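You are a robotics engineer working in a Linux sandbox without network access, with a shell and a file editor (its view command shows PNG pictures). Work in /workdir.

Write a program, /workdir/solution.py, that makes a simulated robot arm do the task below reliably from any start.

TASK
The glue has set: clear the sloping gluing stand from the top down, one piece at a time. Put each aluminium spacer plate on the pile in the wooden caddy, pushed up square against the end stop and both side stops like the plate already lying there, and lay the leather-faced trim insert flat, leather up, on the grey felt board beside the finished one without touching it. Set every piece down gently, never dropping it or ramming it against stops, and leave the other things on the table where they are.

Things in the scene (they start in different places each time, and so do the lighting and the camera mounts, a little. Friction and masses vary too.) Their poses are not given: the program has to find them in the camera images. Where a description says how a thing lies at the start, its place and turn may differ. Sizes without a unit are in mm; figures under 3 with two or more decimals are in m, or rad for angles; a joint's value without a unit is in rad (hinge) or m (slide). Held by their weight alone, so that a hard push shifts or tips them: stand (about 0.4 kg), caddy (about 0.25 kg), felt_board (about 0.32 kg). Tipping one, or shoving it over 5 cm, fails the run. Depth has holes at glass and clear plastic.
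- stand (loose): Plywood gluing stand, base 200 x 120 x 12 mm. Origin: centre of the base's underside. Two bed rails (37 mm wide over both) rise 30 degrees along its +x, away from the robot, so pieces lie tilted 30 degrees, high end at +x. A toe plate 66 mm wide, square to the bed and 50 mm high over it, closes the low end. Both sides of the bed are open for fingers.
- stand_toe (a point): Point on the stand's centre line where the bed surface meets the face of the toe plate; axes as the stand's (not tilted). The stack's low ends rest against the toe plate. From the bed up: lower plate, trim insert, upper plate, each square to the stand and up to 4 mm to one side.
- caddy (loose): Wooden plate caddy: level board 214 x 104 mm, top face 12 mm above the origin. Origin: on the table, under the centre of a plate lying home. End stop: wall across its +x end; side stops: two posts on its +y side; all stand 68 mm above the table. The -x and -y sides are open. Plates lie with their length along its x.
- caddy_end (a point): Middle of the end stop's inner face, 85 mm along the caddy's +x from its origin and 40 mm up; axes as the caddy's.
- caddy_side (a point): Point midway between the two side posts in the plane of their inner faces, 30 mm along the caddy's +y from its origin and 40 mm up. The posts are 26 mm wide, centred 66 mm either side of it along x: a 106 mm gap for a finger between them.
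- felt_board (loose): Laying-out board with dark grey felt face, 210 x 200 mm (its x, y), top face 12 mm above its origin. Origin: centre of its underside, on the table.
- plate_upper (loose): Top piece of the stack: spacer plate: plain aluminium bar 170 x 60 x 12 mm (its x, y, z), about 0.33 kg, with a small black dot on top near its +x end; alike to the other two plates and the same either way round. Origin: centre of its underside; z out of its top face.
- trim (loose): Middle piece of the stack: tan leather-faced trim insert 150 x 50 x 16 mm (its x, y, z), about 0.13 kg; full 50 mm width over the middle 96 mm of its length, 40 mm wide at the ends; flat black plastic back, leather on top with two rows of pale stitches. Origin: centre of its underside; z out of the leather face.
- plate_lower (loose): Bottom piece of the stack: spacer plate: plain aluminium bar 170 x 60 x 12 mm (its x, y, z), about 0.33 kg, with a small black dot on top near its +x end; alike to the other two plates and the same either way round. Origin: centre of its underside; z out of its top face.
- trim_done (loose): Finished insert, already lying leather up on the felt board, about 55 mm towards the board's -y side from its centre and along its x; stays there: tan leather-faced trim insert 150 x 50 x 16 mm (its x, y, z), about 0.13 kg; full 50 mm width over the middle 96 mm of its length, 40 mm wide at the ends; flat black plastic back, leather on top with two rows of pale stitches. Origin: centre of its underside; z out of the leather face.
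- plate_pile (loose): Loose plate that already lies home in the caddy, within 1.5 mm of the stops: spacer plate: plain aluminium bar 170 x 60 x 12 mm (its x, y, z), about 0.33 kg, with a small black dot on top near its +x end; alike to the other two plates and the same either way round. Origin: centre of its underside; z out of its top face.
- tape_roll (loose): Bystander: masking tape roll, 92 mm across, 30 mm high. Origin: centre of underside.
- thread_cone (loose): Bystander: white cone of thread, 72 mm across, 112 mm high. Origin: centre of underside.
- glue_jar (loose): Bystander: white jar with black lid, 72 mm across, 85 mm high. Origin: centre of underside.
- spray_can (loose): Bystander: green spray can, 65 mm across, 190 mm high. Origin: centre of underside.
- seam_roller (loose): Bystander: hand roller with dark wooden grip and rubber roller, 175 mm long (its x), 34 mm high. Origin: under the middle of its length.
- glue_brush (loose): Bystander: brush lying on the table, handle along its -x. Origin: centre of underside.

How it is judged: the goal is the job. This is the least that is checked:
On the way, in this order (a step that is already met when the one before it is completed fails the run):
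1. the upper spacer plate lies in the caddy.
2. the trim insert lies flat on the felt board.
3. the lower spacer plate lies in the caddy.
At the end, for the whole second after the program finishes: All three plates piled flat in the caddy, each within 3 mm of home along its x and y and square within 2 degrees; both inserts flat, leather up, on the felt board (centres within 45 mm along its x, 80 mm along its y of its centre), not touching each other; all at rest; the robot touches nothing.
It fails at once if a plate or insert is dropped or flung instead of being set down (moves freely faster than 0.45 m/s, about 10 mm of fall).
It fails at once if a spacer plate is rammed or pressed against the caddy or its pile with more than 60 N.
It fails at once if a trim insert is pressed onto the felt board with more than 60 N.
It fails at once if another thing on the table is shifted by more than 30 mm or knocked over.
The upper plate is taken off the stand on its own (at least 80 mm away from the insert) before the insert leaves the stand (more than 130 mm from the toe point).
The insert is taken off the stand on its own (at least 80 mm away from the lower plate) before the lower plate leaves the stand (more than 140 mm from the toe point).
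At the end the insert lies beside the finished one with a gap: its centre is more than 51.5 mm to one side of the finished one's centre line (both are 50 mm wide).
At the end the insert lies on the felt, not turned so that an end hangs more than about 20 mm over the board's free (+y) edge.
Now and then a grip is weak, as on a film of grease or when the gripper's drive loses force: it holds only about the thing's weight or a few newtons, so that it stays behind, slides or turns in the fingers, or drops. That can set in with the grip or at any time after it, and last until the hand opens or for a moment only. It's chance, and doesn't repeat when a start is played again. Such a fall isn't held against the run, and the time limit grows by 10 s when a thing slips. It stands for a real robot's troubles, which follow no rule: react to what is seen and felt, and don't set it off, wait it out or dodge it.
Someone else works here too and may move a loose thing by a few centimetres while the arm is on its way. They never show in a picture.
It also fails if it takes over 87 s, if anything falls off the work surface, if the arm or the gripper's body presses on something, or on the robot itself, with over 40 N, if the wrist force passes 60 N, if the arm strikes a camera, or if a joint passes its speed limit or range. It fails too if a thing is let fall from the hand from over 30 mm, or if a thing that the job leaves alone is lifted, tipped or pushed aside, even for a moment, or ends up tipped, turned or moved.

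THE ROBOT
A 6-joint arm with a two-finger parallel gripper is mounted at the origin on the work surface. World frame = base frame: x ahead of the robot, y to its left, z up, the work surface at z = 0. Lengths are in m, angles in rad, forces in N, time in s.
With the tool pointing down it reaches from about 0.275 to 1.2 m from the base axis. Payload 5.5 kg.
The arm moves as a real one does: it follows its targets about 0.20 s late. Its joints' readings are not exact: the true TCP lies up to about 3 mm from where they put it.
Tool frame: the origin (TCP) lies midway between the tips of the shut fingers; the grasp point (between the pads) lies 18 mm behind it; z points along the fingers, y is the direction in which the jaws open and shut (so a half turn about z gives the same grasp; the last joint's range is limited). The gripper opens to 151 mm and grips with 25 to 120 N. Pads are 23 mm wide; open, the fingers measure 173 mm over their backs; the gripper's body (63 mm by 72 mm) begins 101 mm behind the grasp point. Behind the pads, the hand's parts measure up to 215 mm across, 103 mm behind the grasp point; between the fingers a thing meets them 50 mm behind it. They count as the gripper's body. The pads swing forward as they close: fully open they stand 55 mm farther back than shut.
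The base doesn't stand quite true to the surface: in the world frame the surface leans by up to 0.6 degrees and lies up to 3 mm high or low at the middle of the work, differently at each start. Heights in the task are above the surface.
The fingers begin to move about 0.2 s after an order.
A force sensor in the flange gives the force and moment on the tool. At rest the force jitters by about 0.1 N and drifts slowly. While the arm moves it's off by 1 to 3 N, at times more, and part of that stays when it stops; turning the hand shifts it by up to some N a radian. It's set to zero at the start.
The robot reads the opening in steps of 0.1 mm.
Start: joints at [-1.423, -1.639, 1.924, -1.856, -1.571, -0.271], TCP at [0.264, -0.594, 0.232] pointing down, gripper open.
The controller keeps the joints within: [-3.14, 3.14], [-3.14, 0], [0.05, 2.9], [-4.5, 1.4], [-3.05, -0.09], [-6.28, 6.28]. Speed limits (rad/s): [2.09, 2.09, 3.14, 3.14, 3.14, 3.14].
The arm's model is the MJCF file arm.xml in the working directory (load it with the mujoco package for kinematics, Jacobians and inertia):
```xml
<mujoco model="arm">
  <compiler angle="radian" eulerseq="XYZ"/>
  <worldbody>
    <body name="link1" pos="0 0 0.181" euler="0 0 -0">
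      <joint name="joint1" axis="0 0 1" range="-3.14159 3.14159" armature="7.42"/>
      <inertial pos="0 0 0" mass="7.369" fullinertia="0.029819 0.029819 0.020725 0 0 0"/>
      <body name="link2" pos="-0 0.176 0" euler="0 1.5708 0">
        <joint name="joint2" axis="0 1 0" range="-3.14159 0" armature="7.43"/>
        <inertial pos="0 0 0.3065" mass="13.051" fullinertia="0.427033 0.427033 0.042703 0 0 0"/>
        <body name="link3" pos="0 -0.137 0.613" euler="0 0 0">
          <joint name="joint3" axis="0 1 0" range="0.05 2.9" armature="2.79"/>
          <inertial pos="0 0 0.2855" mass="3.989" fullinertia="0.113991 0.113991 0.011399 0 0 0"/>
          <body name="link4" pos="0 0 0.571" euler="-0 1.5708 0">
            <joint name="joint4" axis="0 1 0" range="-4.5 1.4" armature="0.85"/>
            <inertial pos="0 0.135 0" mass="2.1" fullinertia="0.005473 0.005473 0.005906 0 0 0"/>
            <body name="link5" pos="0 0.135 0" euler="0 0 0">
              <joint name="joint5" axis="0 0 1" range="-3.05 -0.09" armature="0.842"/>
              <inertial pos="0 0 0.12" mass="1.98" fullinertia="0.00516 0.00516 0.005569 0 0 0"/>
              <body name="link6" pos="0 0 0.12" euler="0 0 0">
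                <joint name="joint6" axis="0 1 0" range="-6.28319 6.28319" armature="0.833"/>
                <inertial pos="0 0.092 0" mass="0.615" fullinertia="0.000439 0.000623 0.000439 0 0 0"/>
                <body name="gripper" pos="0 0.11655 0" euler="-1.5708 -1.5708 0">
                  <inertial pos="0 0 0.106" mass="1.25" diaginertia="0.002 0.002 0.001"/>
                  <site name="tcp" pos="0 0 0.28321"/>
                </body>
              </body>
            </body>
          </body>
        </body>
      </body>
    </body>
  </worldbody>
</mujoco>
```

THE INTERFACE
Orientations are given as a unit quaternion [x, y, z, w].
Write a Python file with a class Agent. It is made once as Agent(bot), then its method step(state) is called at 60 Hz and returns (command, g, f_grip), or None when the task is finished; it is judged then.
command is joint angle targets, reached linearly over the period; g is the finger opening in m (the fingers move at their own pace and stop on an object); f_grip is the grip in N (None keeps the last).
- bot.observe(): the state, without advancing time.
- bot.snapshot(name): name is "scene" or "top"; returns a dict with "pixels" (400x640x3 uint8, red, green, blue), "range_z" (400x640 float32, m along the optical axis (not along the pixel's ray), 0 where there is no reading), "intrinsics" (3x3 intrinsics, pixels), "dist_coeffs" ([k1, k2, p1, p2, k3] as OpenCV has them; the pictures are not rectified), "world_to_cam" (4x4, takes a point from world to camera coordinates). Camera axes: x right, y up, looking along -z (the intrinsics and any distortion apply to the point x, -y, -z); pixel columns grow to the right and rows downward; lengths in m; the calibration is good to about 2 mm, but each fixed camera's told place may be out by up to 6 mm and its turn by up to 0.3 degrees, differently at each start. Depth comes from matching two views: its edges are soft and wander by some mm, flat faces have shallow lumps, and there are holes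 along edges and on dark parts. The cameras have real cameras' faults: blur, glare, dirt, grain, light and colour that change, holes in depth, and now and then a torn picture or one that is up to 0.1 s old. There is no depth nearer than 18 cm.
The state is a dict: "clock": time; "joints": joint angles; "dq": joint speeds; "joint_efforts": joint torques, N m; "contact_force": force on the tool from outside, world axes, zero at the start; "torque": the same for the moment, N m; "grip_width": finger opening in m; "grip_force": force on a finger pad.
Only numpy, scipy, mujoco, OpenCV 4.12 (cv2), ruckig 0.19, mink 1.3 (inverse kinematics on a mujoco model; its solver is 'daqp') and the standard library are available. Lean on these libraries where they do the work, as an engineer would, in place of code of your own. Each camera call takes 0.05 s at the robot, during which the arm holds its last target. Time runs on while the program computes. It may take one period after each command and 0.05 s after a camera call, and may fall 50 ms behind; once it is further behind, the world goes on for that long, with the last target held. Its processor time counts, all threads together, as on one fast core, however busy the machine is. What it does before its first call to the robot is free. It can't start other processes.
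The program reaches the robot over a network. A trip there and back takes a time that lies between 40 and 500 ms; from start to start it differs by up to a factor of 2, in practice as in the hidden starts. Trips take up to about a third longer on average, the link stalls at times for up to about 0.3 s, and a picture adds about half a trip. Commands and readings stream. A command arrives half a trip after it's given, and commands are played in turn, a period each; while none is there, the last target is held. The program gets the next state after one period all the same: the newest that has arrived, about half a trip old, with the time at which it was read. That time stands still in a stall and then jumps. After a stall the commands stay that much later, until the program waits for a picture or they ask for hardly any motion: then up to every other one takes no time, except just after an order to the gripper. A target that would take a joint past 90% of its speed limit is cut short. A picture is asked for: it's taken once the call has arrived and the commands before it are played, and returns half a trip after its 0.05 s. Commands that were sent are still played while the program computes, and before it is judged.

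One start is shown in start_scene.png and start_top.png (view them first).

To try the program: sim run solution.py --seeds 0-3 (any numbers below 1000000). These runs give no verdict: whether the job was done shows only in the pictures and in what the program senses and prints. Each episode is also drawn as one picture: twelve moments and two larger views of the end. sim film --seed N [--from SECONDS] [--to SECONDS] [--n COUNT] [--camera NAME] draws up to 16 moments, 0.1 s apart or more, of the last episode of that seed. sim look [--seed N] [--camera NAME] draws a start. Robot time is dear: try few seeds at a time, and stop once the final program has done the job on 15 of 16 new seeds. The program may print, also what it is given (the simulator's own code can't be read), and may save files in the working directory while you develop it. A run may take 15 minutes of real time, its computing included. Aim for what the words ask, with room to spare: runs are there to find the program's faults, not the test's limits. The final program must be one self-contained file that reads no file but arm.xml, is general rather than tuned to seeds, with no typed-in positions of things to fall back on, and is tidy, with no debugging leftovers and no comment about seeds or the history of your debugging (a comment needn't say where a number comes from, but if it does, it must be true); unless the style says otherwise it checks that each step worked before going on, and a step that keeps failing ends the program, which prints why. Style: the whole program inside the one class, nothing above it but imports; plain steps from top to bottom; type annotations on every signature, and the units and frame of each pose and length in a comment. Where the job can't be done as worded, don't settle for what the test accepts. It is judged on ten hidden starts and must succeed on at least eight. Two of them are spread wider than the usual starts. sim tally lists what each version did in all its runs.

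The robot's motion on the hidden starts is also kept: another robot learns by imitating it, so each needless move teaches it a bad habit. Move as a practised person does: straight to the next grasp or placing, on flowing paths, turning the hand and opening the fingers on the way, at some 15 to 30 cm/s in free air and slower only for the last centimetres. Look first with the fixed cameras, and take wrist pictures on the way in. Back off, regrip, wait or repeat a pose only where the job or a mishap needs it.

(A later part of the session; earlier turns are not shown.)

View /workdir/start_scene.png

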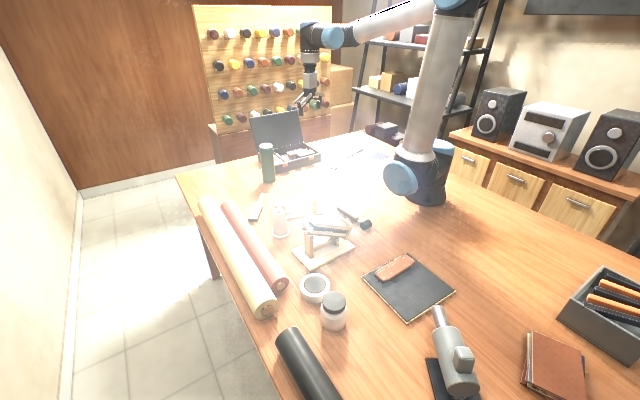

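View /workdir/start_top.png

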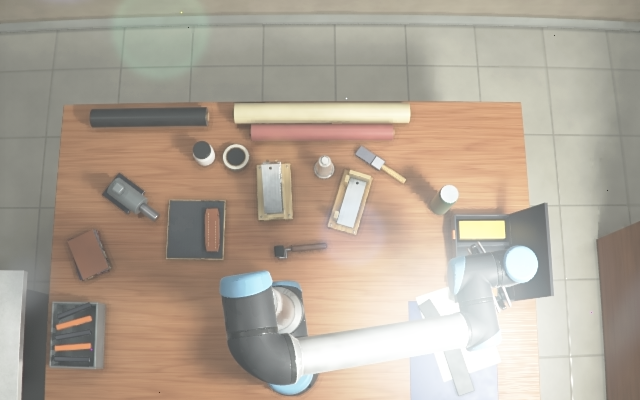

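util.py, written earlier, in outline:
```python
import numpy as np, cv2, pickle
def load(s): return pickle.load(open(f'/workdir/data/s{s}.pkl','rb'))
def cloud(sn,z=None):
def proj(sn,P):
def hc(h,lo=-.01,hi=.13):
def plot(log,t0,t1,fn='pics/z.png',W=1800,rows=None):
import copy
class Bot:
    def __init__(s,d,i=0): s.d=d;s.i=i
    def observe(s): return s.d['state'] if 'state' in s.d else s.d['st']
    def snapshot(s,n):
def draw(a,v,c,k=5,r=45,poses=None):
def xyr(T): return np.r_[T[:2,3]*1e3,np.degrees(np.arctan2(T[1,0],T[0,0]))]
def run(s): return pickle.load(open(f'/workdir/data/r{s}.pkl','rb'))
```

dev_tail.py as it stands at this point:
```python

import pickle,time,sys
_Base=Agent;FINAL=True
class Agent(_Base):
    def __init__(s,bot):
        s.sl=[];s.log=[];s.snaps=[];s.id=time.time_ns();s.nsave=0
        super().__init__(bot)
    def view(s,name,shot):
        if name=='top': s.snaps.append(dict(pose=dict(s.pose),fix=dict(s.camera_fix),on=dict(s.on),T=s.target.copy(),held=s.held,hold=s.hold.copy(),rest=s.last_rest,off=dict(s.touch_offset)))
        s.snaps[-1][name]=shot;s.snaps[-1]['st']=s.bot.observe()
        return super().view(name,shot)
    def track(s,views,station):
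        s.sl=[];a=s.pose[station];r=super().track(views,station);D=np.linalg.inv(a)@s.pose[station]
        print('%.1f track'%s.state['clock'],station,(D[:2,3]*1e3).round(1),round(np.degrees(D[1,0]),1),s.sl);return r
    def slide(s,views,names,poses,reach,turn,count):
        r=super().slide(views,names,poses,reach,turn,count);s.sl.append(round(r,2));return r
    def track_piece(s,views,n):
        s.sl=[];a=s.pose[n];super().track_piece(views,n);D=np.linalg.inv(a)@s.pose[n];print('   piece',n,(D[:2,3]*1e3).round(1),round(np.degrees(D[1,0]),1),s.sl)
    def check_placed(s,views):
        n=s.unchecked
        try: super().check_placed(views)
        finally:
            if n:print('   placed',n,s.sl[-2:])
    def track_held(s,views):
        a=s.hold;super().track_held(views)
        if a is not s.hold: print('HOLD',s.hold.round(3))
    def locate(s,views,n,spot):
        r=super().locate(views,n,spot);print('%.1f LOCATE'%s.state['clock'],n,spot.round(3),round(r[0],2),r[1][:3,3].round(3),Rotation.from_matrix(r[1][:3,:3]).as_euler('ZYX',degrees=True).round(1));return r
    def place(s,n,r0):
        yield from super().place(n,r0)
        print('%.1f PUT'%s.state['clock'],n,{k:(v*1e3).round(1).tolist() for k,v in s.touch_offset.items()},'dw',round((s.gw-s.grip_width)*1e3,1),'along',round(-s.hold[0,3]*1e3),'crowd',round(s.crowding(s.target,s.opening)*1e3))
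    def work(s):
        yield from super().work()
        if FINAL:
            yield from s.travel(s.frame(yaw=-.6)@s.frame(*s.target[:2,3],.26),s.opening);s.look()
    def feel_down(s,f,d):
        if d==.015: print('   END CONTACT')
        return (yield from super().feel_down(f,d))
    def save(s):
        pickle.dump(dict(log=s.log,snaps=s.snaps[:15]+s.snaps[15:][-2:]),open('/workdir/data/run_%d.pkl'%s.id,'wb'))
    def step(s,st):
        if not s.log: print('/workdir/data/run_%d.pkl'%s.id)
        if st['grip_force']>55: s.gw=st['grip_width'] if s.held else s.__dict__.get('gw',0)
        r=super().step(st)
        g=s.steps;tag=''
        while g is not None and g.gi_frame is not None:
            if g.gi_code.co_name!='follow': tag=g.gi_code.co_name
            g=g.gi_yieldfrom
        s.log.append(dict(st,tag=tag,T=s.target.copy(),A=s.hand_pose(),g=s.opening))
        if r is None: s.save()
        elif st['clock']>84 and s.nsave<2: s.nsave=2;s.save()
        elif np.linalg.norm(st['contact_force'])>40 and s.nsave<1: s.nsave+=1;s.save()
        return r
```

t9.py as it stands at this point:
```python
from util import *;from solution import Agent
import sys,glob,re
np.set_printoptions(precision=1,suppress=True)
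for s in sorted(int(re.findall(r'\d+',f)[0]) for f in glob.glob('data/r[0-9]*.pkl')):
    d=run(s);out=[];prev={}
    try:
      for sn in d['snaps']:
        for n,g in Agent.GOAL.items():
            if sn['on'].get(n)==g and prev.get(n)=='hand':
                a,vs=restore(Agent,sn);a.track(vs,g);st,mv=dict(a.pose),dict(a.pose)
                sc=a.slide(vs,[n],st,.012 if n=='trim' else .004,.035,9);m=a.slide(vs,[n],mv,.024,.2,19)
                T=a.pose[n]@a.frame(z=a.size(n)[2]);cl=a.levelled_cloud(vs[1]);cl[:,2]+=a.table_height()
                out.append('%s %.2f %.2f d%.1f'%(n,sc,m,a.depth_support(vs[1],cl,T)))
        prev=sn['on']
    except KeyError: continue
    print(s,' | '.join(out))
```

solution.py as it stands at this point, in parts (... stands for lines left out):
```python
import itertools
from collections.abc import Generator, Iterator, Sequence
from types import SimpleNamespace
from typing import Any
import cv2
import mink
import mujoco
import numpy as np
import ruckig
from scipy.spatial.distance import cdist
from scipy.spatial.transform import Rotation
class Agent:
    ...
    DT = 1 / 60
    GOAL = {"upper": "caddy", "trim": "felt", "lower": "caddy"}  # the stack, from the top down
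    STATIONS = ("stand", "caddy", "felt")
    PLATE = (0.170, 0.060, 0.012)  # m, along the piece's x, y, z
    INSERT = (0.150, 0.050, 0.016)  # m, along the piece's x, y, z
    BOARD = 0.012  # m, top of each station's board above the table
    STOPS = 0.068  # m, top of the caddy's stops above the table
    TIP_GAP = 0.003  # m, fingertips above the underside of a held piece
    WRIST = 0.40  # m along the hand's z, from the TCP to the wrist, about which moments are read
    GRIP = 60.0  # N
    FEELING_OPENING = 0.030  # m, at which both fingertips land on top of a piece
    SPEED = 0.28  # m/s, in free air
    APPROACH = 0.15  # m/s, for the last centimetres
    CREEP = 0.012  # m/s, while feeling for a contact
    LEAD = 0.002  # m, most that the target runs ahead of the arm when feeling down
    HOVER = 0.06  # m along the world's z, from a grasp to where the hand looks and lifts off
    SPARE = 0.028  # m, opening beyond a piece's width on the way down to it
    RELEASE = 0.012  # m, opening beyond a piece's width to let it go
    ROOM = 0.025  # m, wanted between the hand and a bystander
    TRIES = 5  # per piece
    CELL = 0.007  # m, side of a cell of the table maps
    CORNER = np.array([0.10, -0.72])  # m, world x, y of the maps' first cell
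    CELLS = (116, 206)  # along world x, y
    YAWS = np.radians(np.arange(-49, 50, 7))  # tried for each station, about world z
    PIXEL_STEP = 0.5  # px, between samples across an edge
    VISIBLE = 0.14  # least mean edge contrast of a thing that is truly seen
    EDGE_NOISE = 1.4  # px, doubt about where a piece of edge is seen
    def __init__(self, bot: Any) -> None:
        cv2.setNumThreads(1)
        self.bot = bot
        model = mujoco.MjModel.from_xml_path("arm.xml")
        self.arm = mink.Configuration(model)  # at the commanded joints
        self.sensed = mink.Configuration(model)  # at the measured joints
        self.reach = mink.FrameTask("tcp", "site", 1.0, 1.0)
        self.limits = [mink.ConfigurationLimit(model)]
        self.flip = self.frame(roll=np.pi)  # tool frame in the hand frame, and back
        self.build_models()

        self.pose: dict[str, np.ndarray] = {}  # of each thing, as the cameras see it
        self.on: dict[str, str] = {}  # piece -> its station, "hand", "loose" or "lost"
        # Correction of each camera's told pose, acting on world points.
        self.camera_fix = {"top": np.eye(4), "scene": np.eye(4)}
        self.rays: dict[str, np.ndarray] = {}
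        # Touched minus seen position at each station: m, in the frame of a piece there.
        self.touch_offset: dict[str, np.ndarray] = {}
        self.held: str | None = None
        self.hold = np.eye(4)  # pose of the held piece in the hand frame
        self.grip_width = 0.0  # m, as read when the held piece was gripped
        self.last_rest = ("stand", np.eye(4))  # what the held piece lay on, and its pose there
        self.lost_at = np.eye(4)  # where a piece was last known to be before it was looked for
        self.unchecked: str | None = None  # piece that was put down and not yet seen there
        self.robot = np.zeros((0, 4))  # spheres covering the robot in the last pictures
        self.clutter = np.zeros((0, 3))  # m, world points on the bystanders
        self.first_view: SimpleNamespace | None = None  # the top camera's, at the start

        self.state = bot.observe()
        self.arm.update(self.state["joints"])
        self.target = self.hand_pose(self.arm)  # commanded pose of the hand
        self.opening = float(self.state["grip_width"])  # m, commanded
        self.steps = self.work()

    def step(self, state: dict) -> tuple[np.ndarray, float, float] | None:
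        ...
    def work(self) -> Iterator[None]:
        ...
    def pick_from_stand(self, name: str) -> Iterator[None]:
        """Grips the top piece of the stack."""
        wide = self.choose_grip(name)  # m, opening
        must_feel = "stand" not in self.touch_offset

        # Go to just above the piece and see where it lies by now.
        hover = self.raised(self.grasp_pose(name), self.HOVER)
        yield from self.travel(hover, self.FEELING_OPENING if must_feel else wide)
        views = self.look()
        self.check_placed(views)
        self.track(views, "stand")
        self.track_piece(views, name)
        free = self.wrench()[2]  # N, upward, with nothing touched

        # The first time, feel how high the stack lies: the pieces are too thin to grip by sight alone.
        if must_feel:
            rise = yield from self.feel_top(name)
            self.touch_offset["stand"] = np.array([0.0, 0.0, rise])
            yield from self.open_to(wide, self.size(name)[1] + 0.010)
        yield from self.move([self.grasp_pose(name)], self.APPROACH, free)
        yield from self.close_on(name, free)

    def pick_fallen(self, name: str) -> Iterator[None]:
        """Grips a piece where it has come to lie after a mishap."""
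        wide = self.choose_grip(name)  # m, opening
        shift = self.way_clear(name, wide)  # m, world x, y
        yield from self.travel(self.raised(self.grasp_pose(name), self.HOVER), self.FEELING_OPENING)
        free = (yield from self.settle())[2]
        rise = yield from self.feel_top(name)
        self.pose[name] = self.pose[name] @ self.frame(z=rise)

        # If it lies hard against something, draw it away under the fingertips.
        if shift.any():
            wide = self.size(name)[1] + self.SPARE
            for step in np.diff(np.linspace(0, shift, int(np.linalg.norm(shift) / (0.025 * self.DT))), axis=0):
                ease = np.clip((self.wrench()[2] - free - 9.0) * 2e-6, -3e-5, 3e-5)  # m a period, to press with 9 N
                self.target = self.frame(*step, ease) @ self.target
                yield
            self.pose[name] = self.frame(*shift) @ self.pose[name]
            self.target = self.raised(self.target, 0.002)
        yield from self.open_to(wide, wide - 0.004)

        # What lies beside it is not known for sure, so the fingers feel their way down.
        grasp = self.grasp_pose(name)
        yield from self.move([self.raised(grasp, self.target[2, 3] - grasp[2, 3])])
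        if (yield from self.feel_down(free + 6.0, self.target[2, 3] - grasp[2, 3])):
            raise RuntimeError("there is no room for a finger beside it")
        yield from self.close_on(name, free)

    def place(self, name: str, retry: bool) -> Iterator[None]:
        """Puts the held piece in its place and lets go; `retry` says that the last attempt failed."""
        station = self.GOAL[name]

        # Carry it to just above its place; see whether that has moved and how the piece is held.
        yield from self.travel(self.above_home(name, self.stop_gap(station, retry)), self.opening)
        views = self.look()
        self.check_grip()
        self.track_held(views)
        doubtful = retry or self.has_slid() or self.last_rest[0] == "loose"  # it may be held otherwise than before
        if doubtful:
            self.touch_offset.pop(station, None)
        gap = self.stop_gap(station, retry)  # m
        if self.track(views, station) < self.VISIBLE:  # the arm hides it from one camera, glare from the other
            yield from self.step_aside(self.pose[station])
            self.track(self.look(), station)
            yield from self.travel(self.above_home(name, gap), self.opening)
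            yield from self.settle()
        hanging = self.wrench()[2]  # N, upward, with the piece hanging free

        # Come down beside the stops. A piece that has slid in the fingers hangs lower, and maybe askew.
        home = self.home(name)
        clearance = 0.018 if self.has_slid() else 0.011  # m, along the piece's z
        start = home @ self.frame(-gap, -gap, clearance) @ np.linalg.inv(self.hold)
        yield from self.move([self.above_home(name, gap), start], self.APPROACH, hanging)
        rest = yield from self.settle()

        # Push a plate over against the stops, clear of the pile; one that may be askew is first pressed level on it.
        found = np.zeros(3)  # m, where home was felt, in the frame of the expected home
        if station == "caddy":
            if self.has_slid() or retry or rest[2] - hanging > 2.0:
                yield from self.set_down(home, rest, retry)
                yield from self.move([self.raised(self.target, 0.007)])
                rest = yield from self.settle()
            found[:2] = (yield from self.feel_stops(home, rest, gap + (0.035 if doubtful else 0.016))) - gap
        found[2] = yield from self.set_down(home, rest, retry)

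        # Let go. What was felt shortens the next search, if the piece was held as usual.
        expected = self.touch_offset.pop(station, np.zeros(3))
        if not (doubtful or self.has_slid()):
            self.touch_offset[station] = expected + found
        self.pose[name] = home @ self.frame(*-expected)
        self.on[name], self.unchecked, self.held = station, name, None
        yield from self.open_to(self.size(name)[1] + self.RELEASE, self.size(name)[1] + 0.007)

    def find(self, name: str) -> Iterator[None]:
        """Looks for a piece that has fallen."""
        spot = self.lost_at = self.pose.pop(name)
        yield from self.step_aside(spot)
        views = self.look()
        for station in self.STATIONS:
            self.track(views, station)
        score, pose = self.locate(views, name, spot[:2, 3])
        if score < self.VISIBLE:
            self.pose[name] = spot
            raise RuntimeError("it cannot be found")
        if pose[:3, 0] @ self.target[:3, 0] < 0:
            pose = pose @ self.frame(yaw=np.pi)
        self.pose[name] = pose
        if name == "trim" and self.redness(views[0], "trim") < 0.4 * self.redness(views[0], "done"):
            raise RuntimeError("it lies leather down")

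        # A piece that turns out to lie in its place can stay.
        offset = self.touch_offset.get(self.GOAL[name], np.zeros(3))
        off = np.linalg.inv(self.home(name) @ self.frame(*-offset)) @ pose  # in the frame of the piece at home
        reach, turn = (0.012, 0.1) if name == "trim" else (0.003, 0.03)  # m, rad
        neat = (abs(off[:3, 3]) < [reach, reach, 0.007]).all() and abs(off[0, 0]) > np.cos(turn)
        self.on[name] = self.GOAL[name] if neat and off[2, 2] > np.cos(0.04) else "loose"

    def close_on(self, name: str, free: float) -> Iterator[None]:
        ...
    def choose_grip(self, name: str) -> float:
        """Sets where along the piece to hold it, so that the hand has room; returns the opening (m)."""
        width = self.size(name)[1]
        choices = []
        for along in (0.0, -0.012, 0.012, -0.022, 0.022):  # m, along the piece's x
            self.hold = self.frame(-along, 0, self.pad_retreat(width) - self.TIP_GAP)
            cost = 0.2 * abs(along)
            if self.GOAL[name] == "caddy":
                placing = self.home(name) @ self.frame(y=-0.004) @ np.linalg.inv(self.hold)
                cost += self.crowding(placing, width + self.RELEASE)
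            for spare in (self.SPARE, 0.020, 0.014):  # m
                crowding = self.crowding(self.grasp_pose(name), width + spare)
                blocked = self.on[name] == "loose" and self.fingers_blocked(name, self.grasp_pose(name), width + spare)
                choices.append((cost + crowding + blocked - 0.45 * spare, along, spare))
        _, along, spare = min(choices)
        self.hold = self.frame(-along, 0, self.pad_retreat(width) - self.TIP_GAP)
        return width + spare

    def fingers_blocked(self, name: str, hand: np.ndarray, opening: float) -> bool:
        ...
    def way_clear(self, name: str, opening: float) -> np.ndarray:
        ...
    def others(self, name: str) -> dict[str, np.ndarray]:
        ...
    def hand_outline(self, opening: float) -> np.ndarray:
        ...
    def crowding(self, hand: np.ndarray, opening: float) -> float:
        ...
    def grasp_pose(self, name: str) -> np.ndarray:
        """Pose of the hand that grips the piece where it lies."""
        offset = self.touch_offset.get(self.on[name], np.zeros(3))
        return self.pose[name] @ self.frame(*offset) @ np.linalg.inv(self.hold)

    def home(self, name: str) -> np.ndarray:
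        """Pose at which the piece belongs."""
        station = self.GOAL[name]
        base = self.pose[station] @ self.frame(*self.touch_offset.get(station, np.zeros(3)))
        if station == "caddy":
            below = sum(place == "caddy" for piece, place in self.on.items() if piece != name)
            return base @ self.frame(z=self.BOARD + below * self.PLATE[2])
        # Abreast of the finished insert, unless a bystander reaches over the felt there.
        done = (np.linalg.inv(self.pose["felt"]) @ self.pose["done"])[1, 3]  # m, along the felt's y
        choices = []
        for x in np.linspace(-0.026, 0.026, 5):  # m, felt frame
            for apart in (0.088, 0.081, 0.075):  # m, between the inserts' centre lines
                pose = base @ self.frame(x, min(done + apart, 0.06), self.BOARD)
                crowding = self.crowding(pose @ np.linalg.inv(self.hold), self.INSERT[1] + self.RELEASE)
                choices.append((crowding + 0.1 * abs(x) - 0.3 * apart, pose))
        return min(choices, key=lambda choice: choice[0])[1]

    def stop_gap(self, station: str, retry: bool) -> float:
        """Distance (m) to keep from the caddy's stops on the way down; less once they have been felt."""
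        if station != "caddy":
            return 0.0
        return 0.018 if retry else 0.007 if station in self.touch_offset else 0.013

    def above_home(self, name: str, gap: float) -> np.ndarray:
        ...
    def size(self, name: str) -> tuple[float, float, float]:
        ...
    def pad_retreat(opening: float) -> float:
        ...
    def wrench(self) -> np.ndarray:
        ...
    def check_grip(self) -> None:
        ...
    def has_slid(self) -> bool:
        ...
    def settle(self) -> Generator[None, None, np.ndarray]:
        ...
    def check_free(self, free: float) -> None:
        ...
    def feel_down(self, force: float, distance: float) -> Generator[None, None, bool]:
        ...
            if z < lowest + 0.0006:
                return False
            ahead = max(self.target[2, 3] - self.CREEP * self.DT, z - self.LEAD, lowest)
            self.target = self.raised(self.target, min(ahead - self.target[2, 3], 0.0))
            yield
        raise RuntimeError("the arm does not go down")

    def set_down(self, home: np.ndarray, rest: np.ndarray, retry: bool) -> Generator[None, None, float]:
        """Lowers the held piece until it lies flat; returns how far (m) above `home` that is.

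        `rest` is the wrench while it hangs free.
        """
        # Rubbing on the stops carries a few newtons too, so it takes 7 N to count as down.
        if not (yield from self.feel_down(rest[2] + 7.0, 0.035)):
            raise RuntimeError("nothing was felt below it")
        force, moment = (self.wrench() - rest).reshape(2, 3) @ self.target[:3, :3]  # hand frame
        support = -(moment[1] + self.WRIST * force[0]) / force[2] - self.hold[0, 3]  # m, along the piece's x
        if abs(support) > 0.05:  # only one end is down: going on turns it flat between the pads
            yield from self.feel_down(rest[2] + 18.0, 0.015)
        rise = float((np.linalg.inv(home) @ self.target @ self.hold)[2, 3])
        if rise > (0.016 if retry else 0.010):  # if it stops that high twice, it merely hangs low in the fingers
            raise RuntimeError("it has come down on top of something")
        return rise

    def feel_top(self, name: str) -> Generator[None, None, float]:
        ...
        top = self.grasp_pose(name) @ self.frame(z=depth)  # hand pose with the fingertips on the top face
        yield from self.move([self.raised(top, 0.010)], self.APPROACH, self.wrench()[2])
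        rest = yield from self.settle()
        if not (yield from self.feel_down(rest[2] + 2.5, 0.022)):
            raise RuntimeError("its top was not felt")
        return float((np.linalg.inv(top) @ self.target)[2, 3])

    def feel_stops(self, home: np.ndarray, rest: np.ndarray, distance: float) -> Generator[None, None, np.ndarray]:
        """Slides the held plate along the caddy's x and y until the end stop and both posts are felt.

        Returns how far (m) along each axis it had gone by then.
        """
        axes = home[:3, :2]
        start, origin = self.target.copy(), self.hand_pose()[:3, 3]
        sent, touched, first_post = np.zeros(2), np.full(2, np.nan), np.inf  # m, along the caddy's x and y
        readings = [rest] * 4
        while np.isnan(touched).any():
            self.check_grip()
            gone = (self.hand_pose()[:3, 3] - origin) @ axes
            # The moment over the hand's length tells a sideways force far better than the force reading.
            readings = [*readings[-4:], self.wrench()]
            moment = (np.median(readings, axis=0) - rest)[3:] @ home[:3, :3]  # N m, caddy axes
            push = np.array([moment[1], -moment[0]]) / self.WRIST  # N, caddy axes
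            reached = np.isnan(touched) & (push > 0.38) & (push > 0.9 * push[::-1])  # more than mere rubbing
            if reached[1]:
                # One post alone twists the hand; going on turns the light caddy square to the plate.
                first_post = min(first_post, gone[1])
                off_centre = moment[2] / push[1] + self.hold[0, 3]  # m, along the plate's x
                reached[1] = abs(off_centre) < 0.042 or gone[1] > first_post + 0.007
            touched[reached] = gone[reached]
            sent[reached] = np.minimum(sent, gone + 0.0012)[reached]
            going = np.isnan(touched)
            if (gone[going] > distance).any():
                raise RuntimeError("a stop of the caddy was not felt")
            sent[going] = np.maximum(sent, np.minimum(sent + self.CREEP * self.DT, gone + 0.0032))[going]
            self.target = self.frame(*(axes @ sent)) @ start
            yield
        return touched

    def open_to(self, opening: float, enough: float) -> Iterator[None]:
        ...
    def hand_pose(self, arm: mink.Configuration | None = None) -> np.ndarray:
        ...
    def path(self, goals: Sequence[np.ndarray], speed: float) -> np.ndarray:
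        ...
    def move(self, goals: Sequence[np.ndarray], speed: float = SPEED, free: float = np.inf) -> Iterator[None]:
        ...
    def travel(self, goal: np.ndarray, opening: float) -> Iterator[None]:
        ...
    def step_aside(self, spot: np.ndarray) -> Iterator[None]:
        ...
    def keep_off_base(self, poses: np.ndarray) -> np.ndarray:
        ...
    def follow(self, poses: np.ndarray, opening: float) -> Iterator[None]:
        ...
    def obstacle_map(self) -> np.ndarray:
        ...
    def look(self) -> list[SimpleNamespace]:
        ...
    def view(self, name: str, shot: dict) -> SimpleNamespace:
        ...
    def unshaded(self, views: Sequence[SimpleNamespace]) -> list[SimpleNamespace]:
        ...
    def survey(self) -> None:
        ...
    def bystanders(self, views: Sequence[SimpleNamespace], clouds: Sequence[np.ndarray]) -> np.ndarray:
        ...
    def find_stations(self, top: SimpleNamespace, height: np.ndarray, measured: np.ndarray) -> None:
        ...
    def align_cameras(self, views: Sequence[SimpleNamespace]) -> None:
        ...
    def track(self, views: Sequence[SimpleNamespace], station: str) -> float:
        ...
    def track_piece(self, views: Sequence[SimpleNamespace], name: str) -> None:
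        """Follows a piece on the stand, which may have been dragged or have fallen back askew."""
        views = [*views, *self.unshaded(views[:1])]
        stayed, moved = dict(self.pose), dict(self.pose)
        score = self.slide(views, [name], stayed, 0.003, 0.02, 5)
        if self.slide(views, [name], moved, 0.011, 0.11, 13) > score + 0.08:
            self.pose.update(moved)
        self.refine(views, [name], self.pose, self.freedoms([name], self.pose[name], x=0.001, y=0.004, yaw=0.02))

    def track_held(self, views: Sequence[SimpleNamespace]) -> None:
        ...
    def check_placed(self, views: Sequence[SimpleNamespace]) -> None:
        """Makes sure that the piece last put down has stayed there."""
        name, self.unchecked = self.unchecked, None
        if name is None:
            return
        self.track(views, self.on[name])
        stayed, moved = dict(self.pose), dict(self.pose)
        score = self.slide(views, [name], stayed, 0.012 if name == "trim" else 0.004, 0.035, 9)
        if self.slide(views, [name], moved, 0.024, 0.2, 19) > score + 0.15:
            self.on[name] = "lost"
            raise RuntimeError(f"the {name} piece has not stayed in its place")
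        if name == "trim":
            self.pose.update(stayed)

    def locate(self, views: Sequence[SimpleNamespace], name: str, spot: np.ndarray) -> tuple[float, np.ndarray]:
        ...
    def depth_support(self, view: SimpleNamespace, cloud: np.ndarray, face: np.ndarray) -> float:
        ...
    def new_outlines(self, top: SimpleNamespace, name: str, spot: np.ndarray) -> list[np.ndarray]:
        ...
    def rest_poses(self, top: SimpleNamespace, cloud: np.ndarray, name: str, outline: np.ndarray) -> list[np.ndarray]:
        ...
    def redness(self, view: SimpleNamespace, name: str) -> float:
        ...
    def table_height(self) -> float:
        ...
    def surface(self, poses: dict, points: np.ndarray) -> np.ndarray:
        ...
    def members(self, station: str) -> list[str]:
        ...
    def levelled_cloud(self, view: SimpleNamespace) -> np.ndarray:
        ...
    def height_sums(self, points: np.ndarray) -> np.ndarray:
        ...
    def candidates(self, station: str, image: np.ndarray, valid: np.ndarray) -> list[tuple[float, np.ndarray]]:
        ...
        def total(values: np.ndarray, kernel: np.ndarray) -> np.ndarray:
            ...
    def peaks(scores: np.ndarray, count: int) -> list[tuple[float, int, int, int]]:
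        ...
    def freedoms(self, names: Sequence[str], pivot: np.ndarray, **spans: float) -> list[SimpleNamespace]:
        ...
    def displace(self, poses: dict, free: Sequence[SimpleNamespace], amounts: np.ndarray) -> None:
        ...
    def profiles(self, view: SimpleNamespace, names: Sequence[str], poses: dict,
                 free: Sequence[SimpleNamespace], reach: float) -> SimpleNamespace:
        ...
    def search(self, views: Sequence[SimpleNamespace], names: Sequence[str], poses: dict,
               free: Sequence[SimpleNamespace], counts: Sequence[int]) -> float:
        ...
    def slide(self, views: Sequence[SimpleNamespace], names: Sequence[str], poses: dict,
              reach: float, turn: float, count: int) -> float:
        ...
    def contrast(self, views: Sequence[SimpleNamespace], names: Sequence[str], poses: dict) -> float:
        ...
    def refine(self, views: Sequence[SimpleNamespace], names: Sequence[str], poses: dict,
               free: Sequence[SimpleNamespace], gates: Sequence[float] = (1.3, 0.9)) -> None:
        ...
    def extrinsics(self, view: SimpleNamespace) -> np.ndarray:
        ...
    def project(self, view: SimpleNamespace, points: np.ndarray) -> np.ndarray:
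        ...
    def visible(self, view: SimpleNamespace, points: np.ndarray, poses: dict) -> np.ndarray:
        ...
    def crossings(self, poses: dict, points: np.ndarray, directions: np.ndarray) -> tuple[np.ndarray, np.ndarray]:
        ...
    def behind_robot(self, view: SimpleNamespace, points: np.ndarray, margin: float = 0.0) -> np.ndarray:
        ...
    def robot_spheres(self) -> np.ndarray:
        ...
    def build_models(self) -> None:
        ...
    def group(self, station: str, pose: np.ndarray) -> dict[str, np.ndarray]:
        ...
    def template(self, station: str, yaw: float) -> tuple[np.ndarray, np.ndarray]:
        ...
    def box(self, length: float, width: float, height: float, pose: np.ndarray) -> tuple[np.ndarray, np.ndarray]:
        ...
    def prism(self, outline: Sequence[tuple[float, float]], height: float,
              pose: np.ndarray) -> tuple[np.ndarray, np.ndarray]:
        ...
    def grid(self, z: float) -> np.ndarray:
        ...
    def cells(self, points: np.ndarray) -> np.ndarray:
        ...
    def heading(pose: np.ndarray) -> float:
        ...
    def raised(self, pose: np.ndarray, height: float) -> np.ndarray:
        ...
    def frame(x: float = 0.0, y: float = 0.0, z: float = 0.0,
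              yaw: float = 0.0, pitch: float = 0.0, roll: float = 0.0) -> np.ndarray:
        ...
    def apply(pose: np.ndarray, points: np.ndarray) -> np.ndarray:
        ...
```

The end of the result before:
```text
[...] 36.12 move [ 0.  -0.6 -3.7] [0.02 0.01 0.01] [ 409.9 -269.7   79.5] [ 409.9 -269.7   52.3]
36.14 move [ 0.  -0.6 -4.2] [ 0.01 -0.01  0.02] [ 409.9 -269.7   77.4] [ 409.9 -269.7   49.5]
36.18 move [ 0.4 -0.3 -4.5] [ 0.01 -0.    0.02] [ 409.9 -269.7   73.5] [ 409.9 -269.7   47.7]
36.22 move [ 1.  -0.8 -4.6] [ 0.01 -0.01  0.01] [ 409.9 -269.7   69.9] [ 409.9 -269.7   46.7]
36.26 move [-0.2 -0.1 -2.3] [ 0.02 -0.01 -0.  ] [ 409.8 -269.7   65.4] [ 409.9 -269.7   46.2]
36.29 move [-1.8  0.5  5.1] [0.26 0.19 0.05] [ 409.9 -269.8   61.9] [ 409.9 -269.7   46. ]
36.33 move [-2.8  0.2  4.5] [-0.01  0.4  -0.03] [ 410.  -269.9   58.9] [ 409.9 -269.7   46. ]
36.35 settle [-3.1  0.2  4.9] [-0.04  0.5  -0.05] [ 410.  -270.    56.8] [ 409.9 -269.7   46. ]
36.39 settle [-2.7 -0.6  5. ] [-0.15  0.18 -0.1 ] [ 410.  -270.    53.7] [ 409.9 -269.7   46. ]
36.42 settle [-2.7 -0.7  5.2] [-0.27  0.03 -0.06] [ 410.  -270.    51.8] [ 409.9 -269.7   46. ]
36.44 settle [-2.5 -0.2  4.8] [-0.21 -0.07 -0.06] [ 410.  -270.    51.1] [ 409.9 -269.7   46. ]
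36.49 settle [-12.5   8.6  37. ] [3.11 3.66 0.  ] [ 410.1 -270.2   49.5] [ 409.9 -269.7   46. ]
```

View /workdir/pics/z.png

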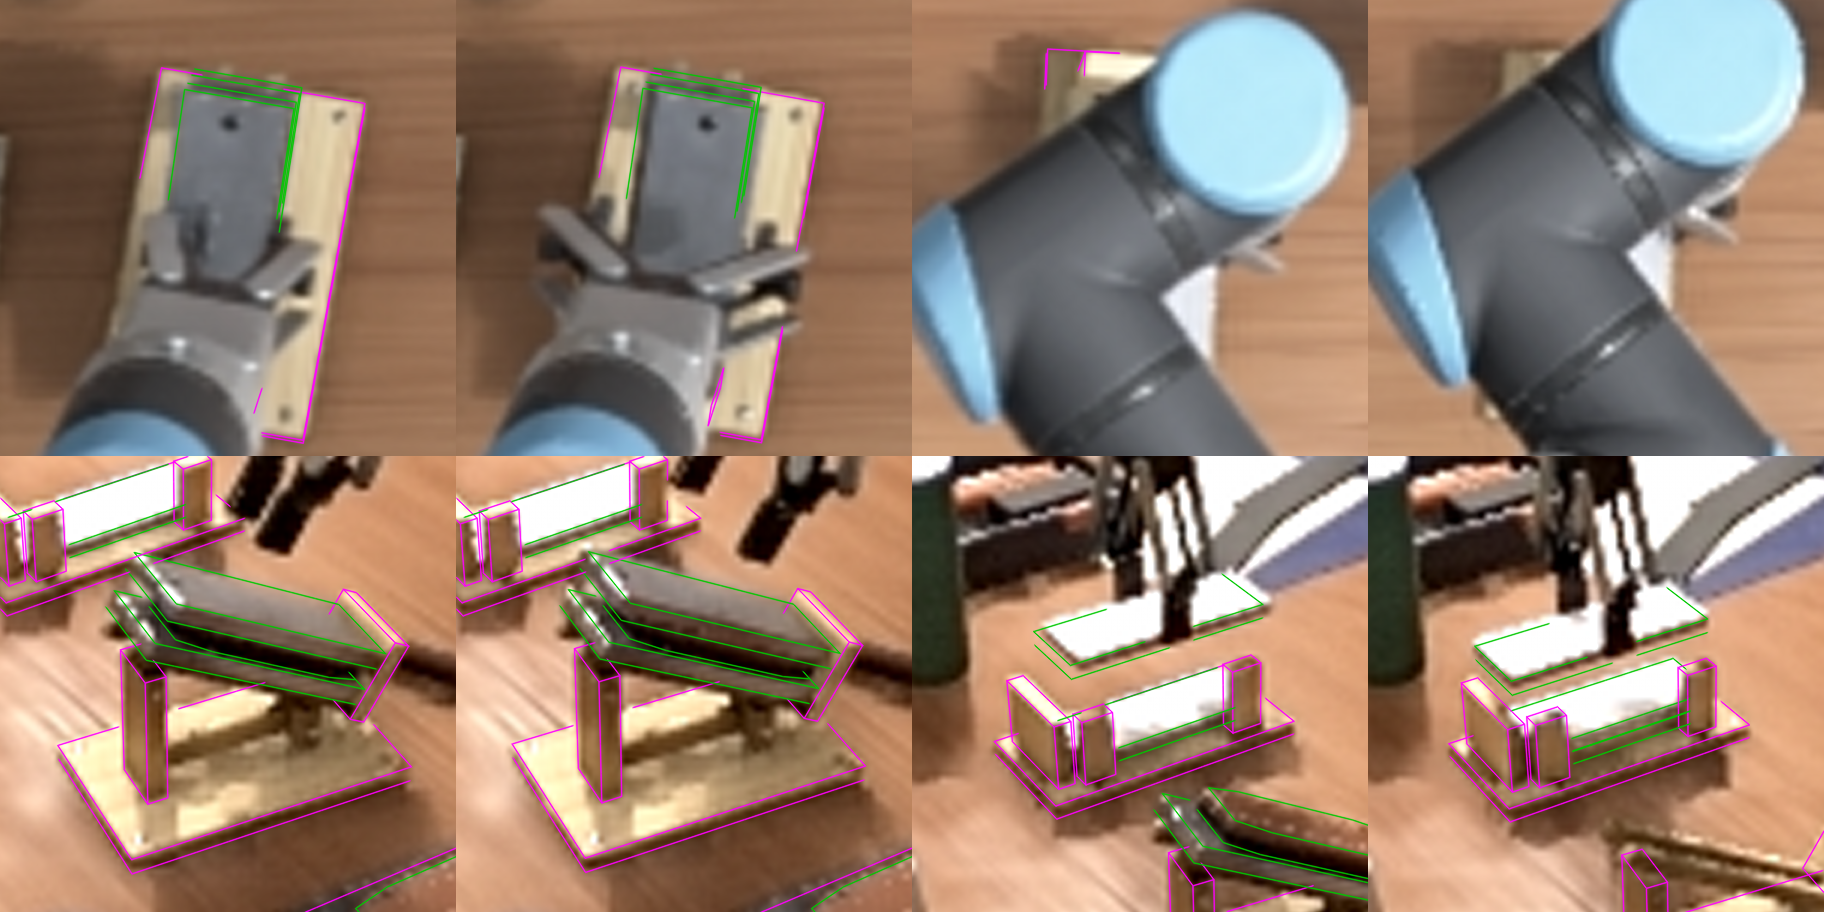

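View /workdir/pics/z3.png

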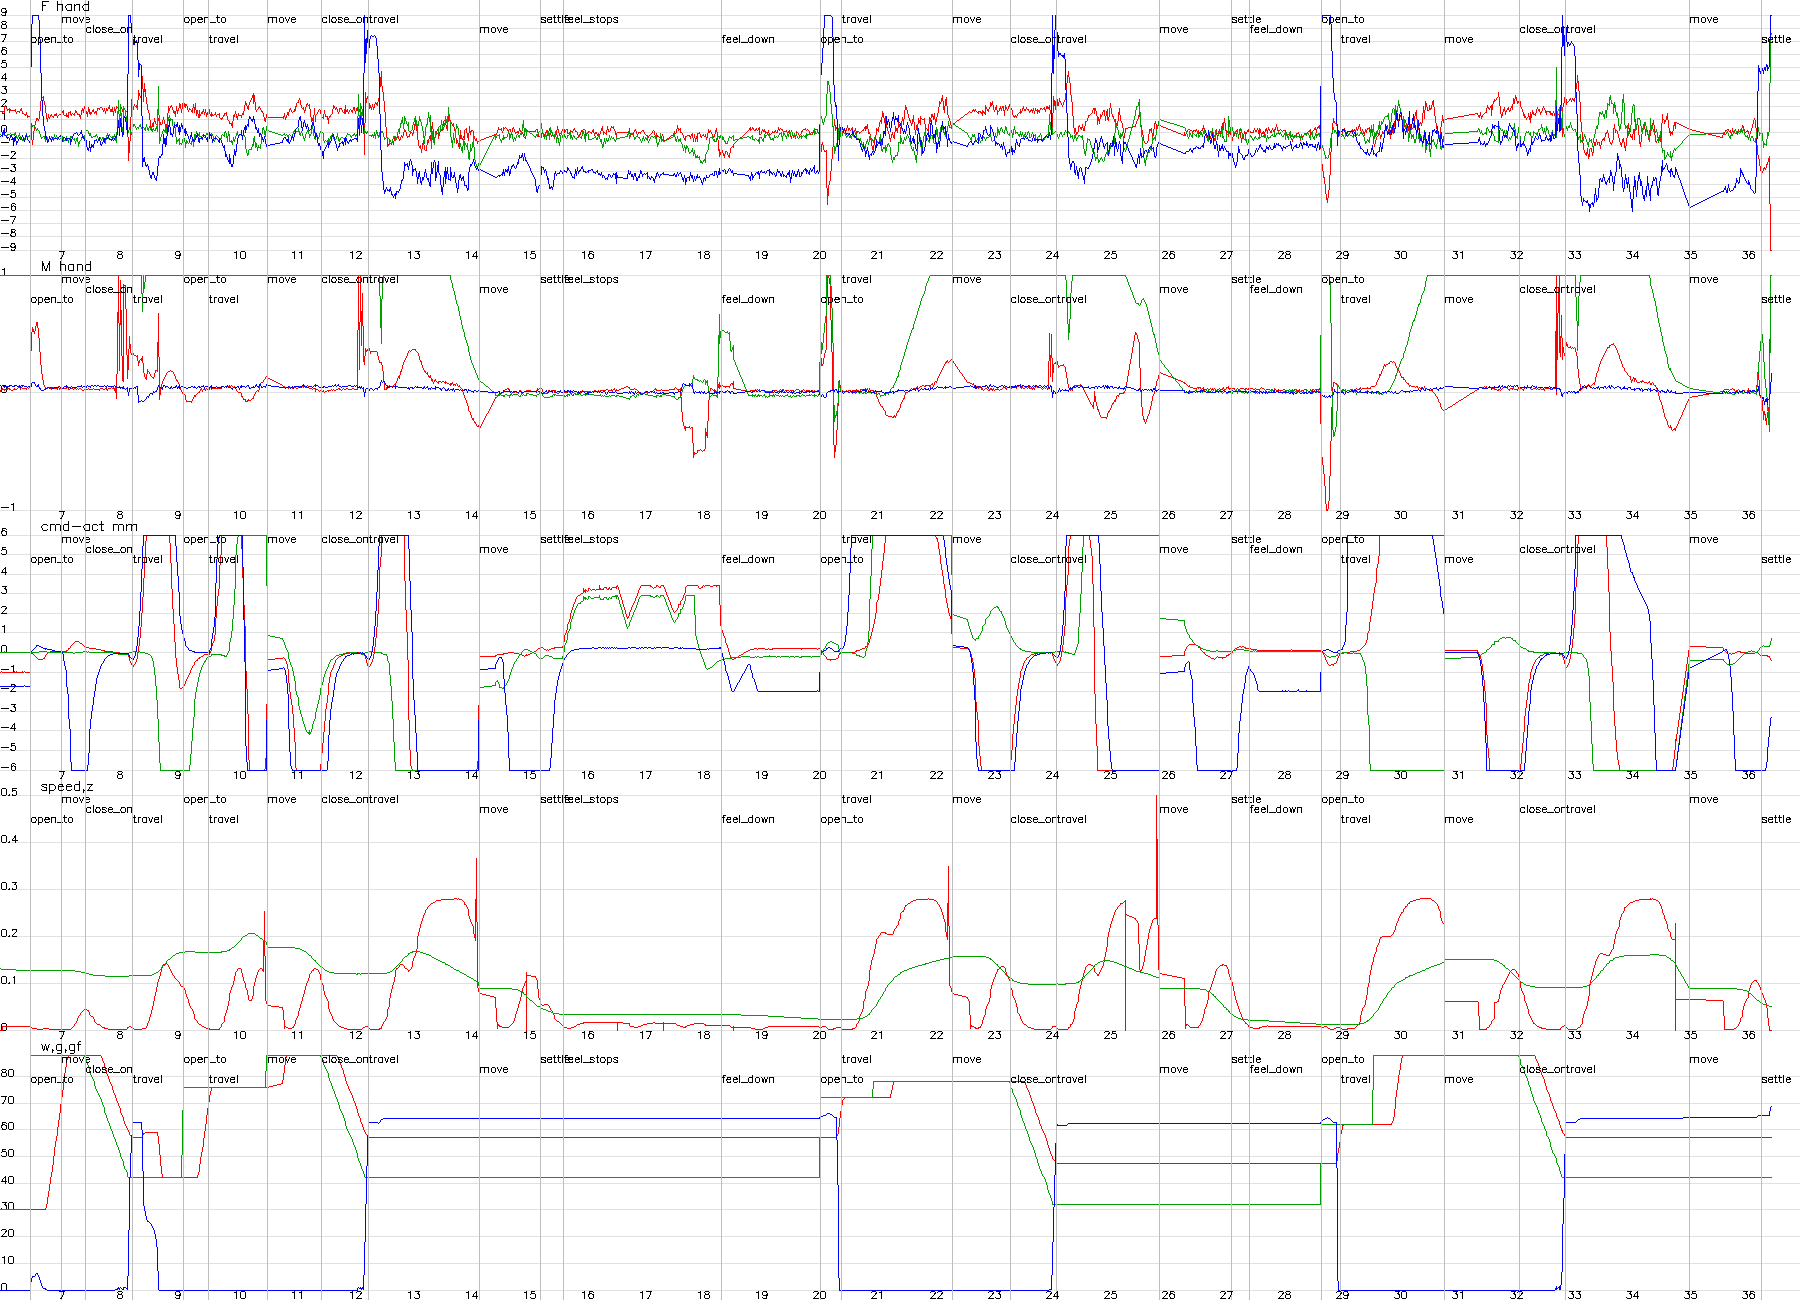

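```bash
cd /workdir && export OPENBLAS_NUM_THREADS=1 && cp solution.py v_before2.py && python - <<'E'
t=open('solution.py').read()
def rep(a,b):
    global t
    assert t.count(a)==1,a
    t=t.replace(a,b)
i=t.index("    def place(");j=t.index("    def find(")
t=t[:i]+'''    def place(self, name: str, retry: bool) -> Iterator[None]:
        """Puts the held piece in its place and lets go; `retry` says that the last attempt failed."""
        station = self.GOAL[name]

        # Carry it to just above its place; see whether that has moved and how the piece is held.
        yield from self.travel(self.above_home(name), self.opening)
        views = self.look()
        self.check_grip()
        self.track_held(views)
        if self.track(views, station) < self.VISIBLE:  # the arm hides it from one camera, glare from the other
            yield from self.step_aside(self.pose[station])
            self.track(self.look(), station)
            yield from self.travel(self.above_home(name), self.opening)
            yield from self.settle()
        hanging = self.wrench()[2]  # N, upward, with the piece hanging free

        # Come down slanting towards the stops. A piece that has slid in the fingers hangs lower, and maybe askew.
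        home = self.home(name)
        doubtful = retry or self.has_slid() or self.last_rest[0] == "loose"  # it may be held off its middle
        gap = 0.0 if station == "felt" else 0.016 if doubtful else 0.011  # m, to the stops along the caddy's x and y
        clearance = 0.018 if self.has_slid() else 0.011  # m, along the piece's z
        start = home @ self.frame(-gap, -gap, clearance) @ np.linalg.inv(self.hold)
        yield from self.move([self.above_home(name), start], self.APPROACH, hanging)
        rest = yield from self.settle()

        # Push a plate over against the stops, clear of the pile; one that may be askew is first pressed level on it.
        if station == "caddy":
            if self.has_slid() or retry or rest[2] - hanging > 2.0:
                yield from self.set_down(home, rest, retry)
                yield from self.move([self.raised(self.target, 0.007)])
                rest = yield from self.settle()
            yield from self.feel_stops(home, rest, gap + (0.030 if doubtful else 0.018))

        # Lower it until it lies flat, and let go.
        yield from self.set_down(home, rest, retry)
        self.pose[name], self.on[name], self.unchecked, self.held = home, station, name, None
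        yield from self.open_to(self.size(name)[1] + self.RELEASE, self.size(name)[1] + 0.007)

'''+t[j:]
rep('''        offset = self.touch_offset.get(self.GOAL[name], np.zeros(3))
        off = np.linalg.inv(self.home(name) @ self.frame(*-offset)) @ pose''','''        off = np.linalg.inv(self.home(name)) @ pose''')
i=t.index("    def stop_gap(");j=t.index("    def size(")
t=t[:i]+'''    def above_home(self, name: str) -> np.ndarray:
        """Hand pose with the piece over its place, higher than the stops and well short of them."""
        station, pose = self.GOAL[name], self.home(name)
        if station == "caddy":
            pose = pose @ self.frame(-0.028, -0.016)  # m, caddy axes; the jaws centre a plate only along y
        pose[2, 3] = self.pose[station][2, 3] + self.STOPS + 0.022
        return pose @ np.linalg.inv(self.hold)

'''+t[j:]
rep('''        # Touched minus seen position at each station: m, in the frame of a piece there.
        self.touch_offset: dict[str, np.ndarray] = {}
''','''        self.stack_rise: float | None = None  # m along the pieces' z, how much higher the stack was felt than seen
''')
rep('''must_feel = "stand" not in self.touch_offset''','''must_feel = self.stack_rise is None''')
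rep('''            rise = yield from self.feel_top(name)
            self.touch_offset["stand"] = np.array([0.0, 0.0, rise])
''','''            self.stack_rise = yield from self.feel_top(name)
''')
rep('''        offset = self.touch_offset.get(self.on[name], np.zeros(3))
        return self.pose[name] @ self.frame(*offset) @ np.linalg.inv(self.hold)
''','''        rise = self.stack_rise if self.on[name] == "stand" else None  # m, along the piece's z
        return self.pose[name] @ self.frame(z=rise or 0.0) @ np.linalg.inv(self.hold)
''')
rep('''        station = self.GOAL[name]
        base = self.pose[station] @ self.frame(*self.touch_offset.get(station, np.zeros(3)))
        if station == "caddy":
''','''        if self.GOAL[name] == "caddy":
''')
rep("return base @ self.frame(z=self.BOARD + below",'return self.pose["caddy"] @ self.frame(z=self.BOARD + below')
rep("pose = base @ self.frame(x, min",'pose = self.pose["felt"] @ self.frame(x, min')
rep('''retry: bool) -> Generator[None, None, float]:
        """Lowers the held piece until it lies flat; returns how far (m) above `home` that is.

        `rest` is the wrench while it hangs free.
        """
''','''retry: bool) -> Iterator[None]:
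        """Lowers the held piece until it lies flat at the height of `home`; `rest` is the wrench while it hangs."""
''')
rep('''        rise = float((np.linalg.inv(home) @ self.target @ self.hold)[2, 3])
''','''        rise = (np.linalg.inv(home) @ self.target @ self.hold)[2, 3]  # m, along the piece's z
''')
rep('''on top of something")
        return rise
''','''on top of something")
''')
rep('''distance: float) -> Generator[None, None, np.ndarray]:
        """Slides the held plate along the caddy's x and y until the end stop and both posts are felt.

        Returns how far (m) along each axis it had gone by then.
        """
''','''distance: float) -> Iterator[None]:
        """Slides the held plate up to `distance` (m) along the caddy's x and y, to the end stop and both posts."""
''')
rep('''        sent, touched, first_post = np.zeros(2), np.full(2, np.nan), np.inf  # m, along the caddy's x and y
        readings = [rest] * 4
        while np.isnan(touched).any():
''','''        sent, first_post = np.zeros(2), np.inf  # m, along the caddy's x and y; along its y
        going, readings = np.ones(2, bool), [rest] * 4
        while going.any():
''')
rep("reached = np.isnan(touched) & (push","reached = going & (push")
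rep("            touched[reached] = gone[reached]\n","")
rep("            going = np.isnan(touched)\n","            going &= ~reached\n")
rep("            yield\n        return touched\n","            yield\n")
rep('''        stayed, moved = dict(self.pose), dict(self.pose)
        score = self.slide(views, [name], stayed, 0.003, 0.02, 5)
        if self.slide(views, [name], moved, 0.011, 0.11, 13) > score + 0.08:
            self.pose.update(moved)
''','''        best, to_beat = self.pose[name], -np.inf
        # It most likely stayed, or else still rests on the toe plate: m along its x and y, rad about its z.
        for x, y, yaw in ((0.002, 0.003, 0.02), (0.002, 0.011, 0.11), (0.011, 0.011, 0.11)):
            poses, free = dict(self.pose), self.freedoms([name], self.pose[name], x=x, y=y, yaw=yaw)
            score = self.search(views, [name], poses, free, (9, 13, 7))
            if score > to_beat:
                best, to_beat = poses[name], score + 0.08
        self.pose[name] = best
''')
open('solution.py','w').write(t)
d=open('dev_tail.py').read()
d=d.replace(",off=dict(s.touch_offset)",",off={}")
d=d.replace("""        yield from super().place(n,r0)
        print('%.1f PUT'%s.state['clock'],n,{k:(v*1e3).round(1).tolist() for k,v in s.touch_offset.items()},""","""        yield from super().place(n,r0)
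        print('%.1f PUT'%s.state['clock'],n,((np.linalg.inv(s.pose[n])@s.hand_pose()@s.hold)[:3,3]*1e3).round(1),""")
open('dev_tail.py','w').write(d)
E
grep -n touch_offset solution.py; awk 'length>120' solution.py
cat > t11.py <<'E'
from util import *;from solution import Agent
import glob,re
np.set_printoptions(precision=1,suppress=True)
for s in sorted(int(re.findall(r'\d+',f)[0]) for f in glob.glob('data/r[0-9]*.pkl')):
    d=run(s);out=[]
    try:
      for sn in d['snaps'][1:]:
        if sn['held'] or abs(sn['T'][2,0])<.4: continue
        n=next((n for n in Agent.GOAL if sn['on'][n]=='stand'),None)
        if not n:continue
        a,vs=restore(Agent,sn);a.track(vs,'stand');p=a.pose[n];a.track_piece(vs,n);out.append(str(xyr(np.linalg.inv(p)@a.pose[n])))
    except KeyError: continue
    print(s,*out)
E
python t11.py
```

```text
1 [-0.1 -1.1  0.4]
2 [1.7 1.2 0.2] [0.5 0.1 0.7] [-1.6  0.4  0.4]
3 [-0.4  0.   0.7] [ 1.2 -0.4  0.9] [-0.6 -0.5  0.3]
4 [-1.4  1.6  0.6] [-0.8 -8.2  2.3] [-1.6  0.8  0.2]
5 [ 2.2  1.7 -1. ] [-1.5  0.2  1.1] [-1.6  0.8  0.7]
6 [1.1 0.9 0.4] [-2.  -1.6  1.1] [-1.3  1.   0.7]
7 [-1.7 -1.3  1.1] [-0.4  3.6 -0.9] [-0.5 -0.1  0.3] [-0.1  2.5 -1.1]
8 [ 1.1 -0.2  0.3] [-1.  -0.5 -1.3] [-0.8  0.4 -0.7]
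9 [-0.5  1.2  1.1] [ 2.1  4.9 -0. ] [-0.8 -1.6  1.1]
10 [-1.9  0.2  0.2] [-0.4 -3.4 -0.5] [-1.9  3.  -0.8]
11 [-1.4  1.5 -1.1] [-1.3  3.1  1.1] [-1.6 -0.8 -0.2]
12 [0.8 2.1 0.9] [ 1.6 -3.5  0.2] [ 2.1 11.7 -2.2] [0.9 2.9 0.5]
13 [-0.3  0.6  0. ] [-0.2 -0.2  1.1] [-0.4  2.  -0.8]
14 [-0.3 -0.   0.4] [ 0.1  1.9 -1.2] [-0.3  5.   0.2] [-1.4  0.9 -1.1]
15 [ 1.8  0.7 -0.4] [ 0.5 -0.3  0.8] [-1.8 -1.1  0.3]
16 [0.  0.1 0.2] [ 0.7 -0.2  0.8] [-0.2  2.6  0.8]
17 [-1.9  0.5  0.1] [ 0.4 -3.3 -1.2] [-2.2  1.1  0.3]
18 [ 0.1 -0.2 -1.4] [-0.3  2.8 -1.1] [-1.1  0.4 -0.5]
19 [-0.9 -0.  -0.2] [ 0.4  2.6 -0.1] [-0.5  1.   0. ]
20 [ 1.2 -0.2 -0. ] [1.6 2.3 0.1]
21 [-1.6  0.5  0.2] [1.4 7.2 0. ] [-0.6  0.3  0.8]
22 [ 1.7  1.5 -0.8] [-1.4  0.9 -0.4]
23 [-1.8  1.   0.2] [0.5 2.7 0. ]
24 [-0.5  2.  -0.3] [-1.8 -1.8  0.6] [-1.8  2.9 -0.7]
25 [ 1.4  0.6 -0.1] [-0.1 -1.1  1.1] [ 0.9 -0.2  0.1]
26 [-0.6  1.6 -0.7] [-1.8 -2.2 -0. ] [-0.5  5.   0. ]
27 [-1.7 -0.8  0.2] [-1.7 -1.   0.2] [0.8 3.  1.1] [-1.9  0.  -0.2]
28 [-1.2 -1.3  0.7] [-1.   3.2 -0.8] [-0.1 -1.7  1.1]
29 [-0.9 -0.5  0.7] [-0.2  0.9 -0.9] [-0.6 -0.2 -0.1]
30 [-0.2  1.2  0.2] [ 0.5  1.2 -0.8] [-0.4  3.1 -0.3]
31 [-1.7  0.3  0.1] [-1.7 -3.2 -0.1] [-2.1 -0.6  0.9] [-1.8  0.9 -0.9]
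32 [-1.5 -0.3  0.3] [ 0.6 -1.6  0.6] [-1.7  0.8 -1.1]
33 [1.1 1.  0.1] [-1.9  2.9  0.8] [ 1.3 -3.4  1. ]
200 [ 2.1  0.8 -0.1] [ 2.  -5.7  0. ] [0.4 2.2 1.1] [-0.7  1.1  0.1]
201 [-1.8  0.8 -0.1] [-0.8 -1.3  1. ] [-1.9  1.3 -0.1]
202 [-0.1  2.  -1.2] [-0.1  3.9  1.2] [-0.6 -0.4  0.5]
203 [-1.6 -0.5  0.3] [-0.6  3.7  1. ] [-1.6  1.9  0. ]
```

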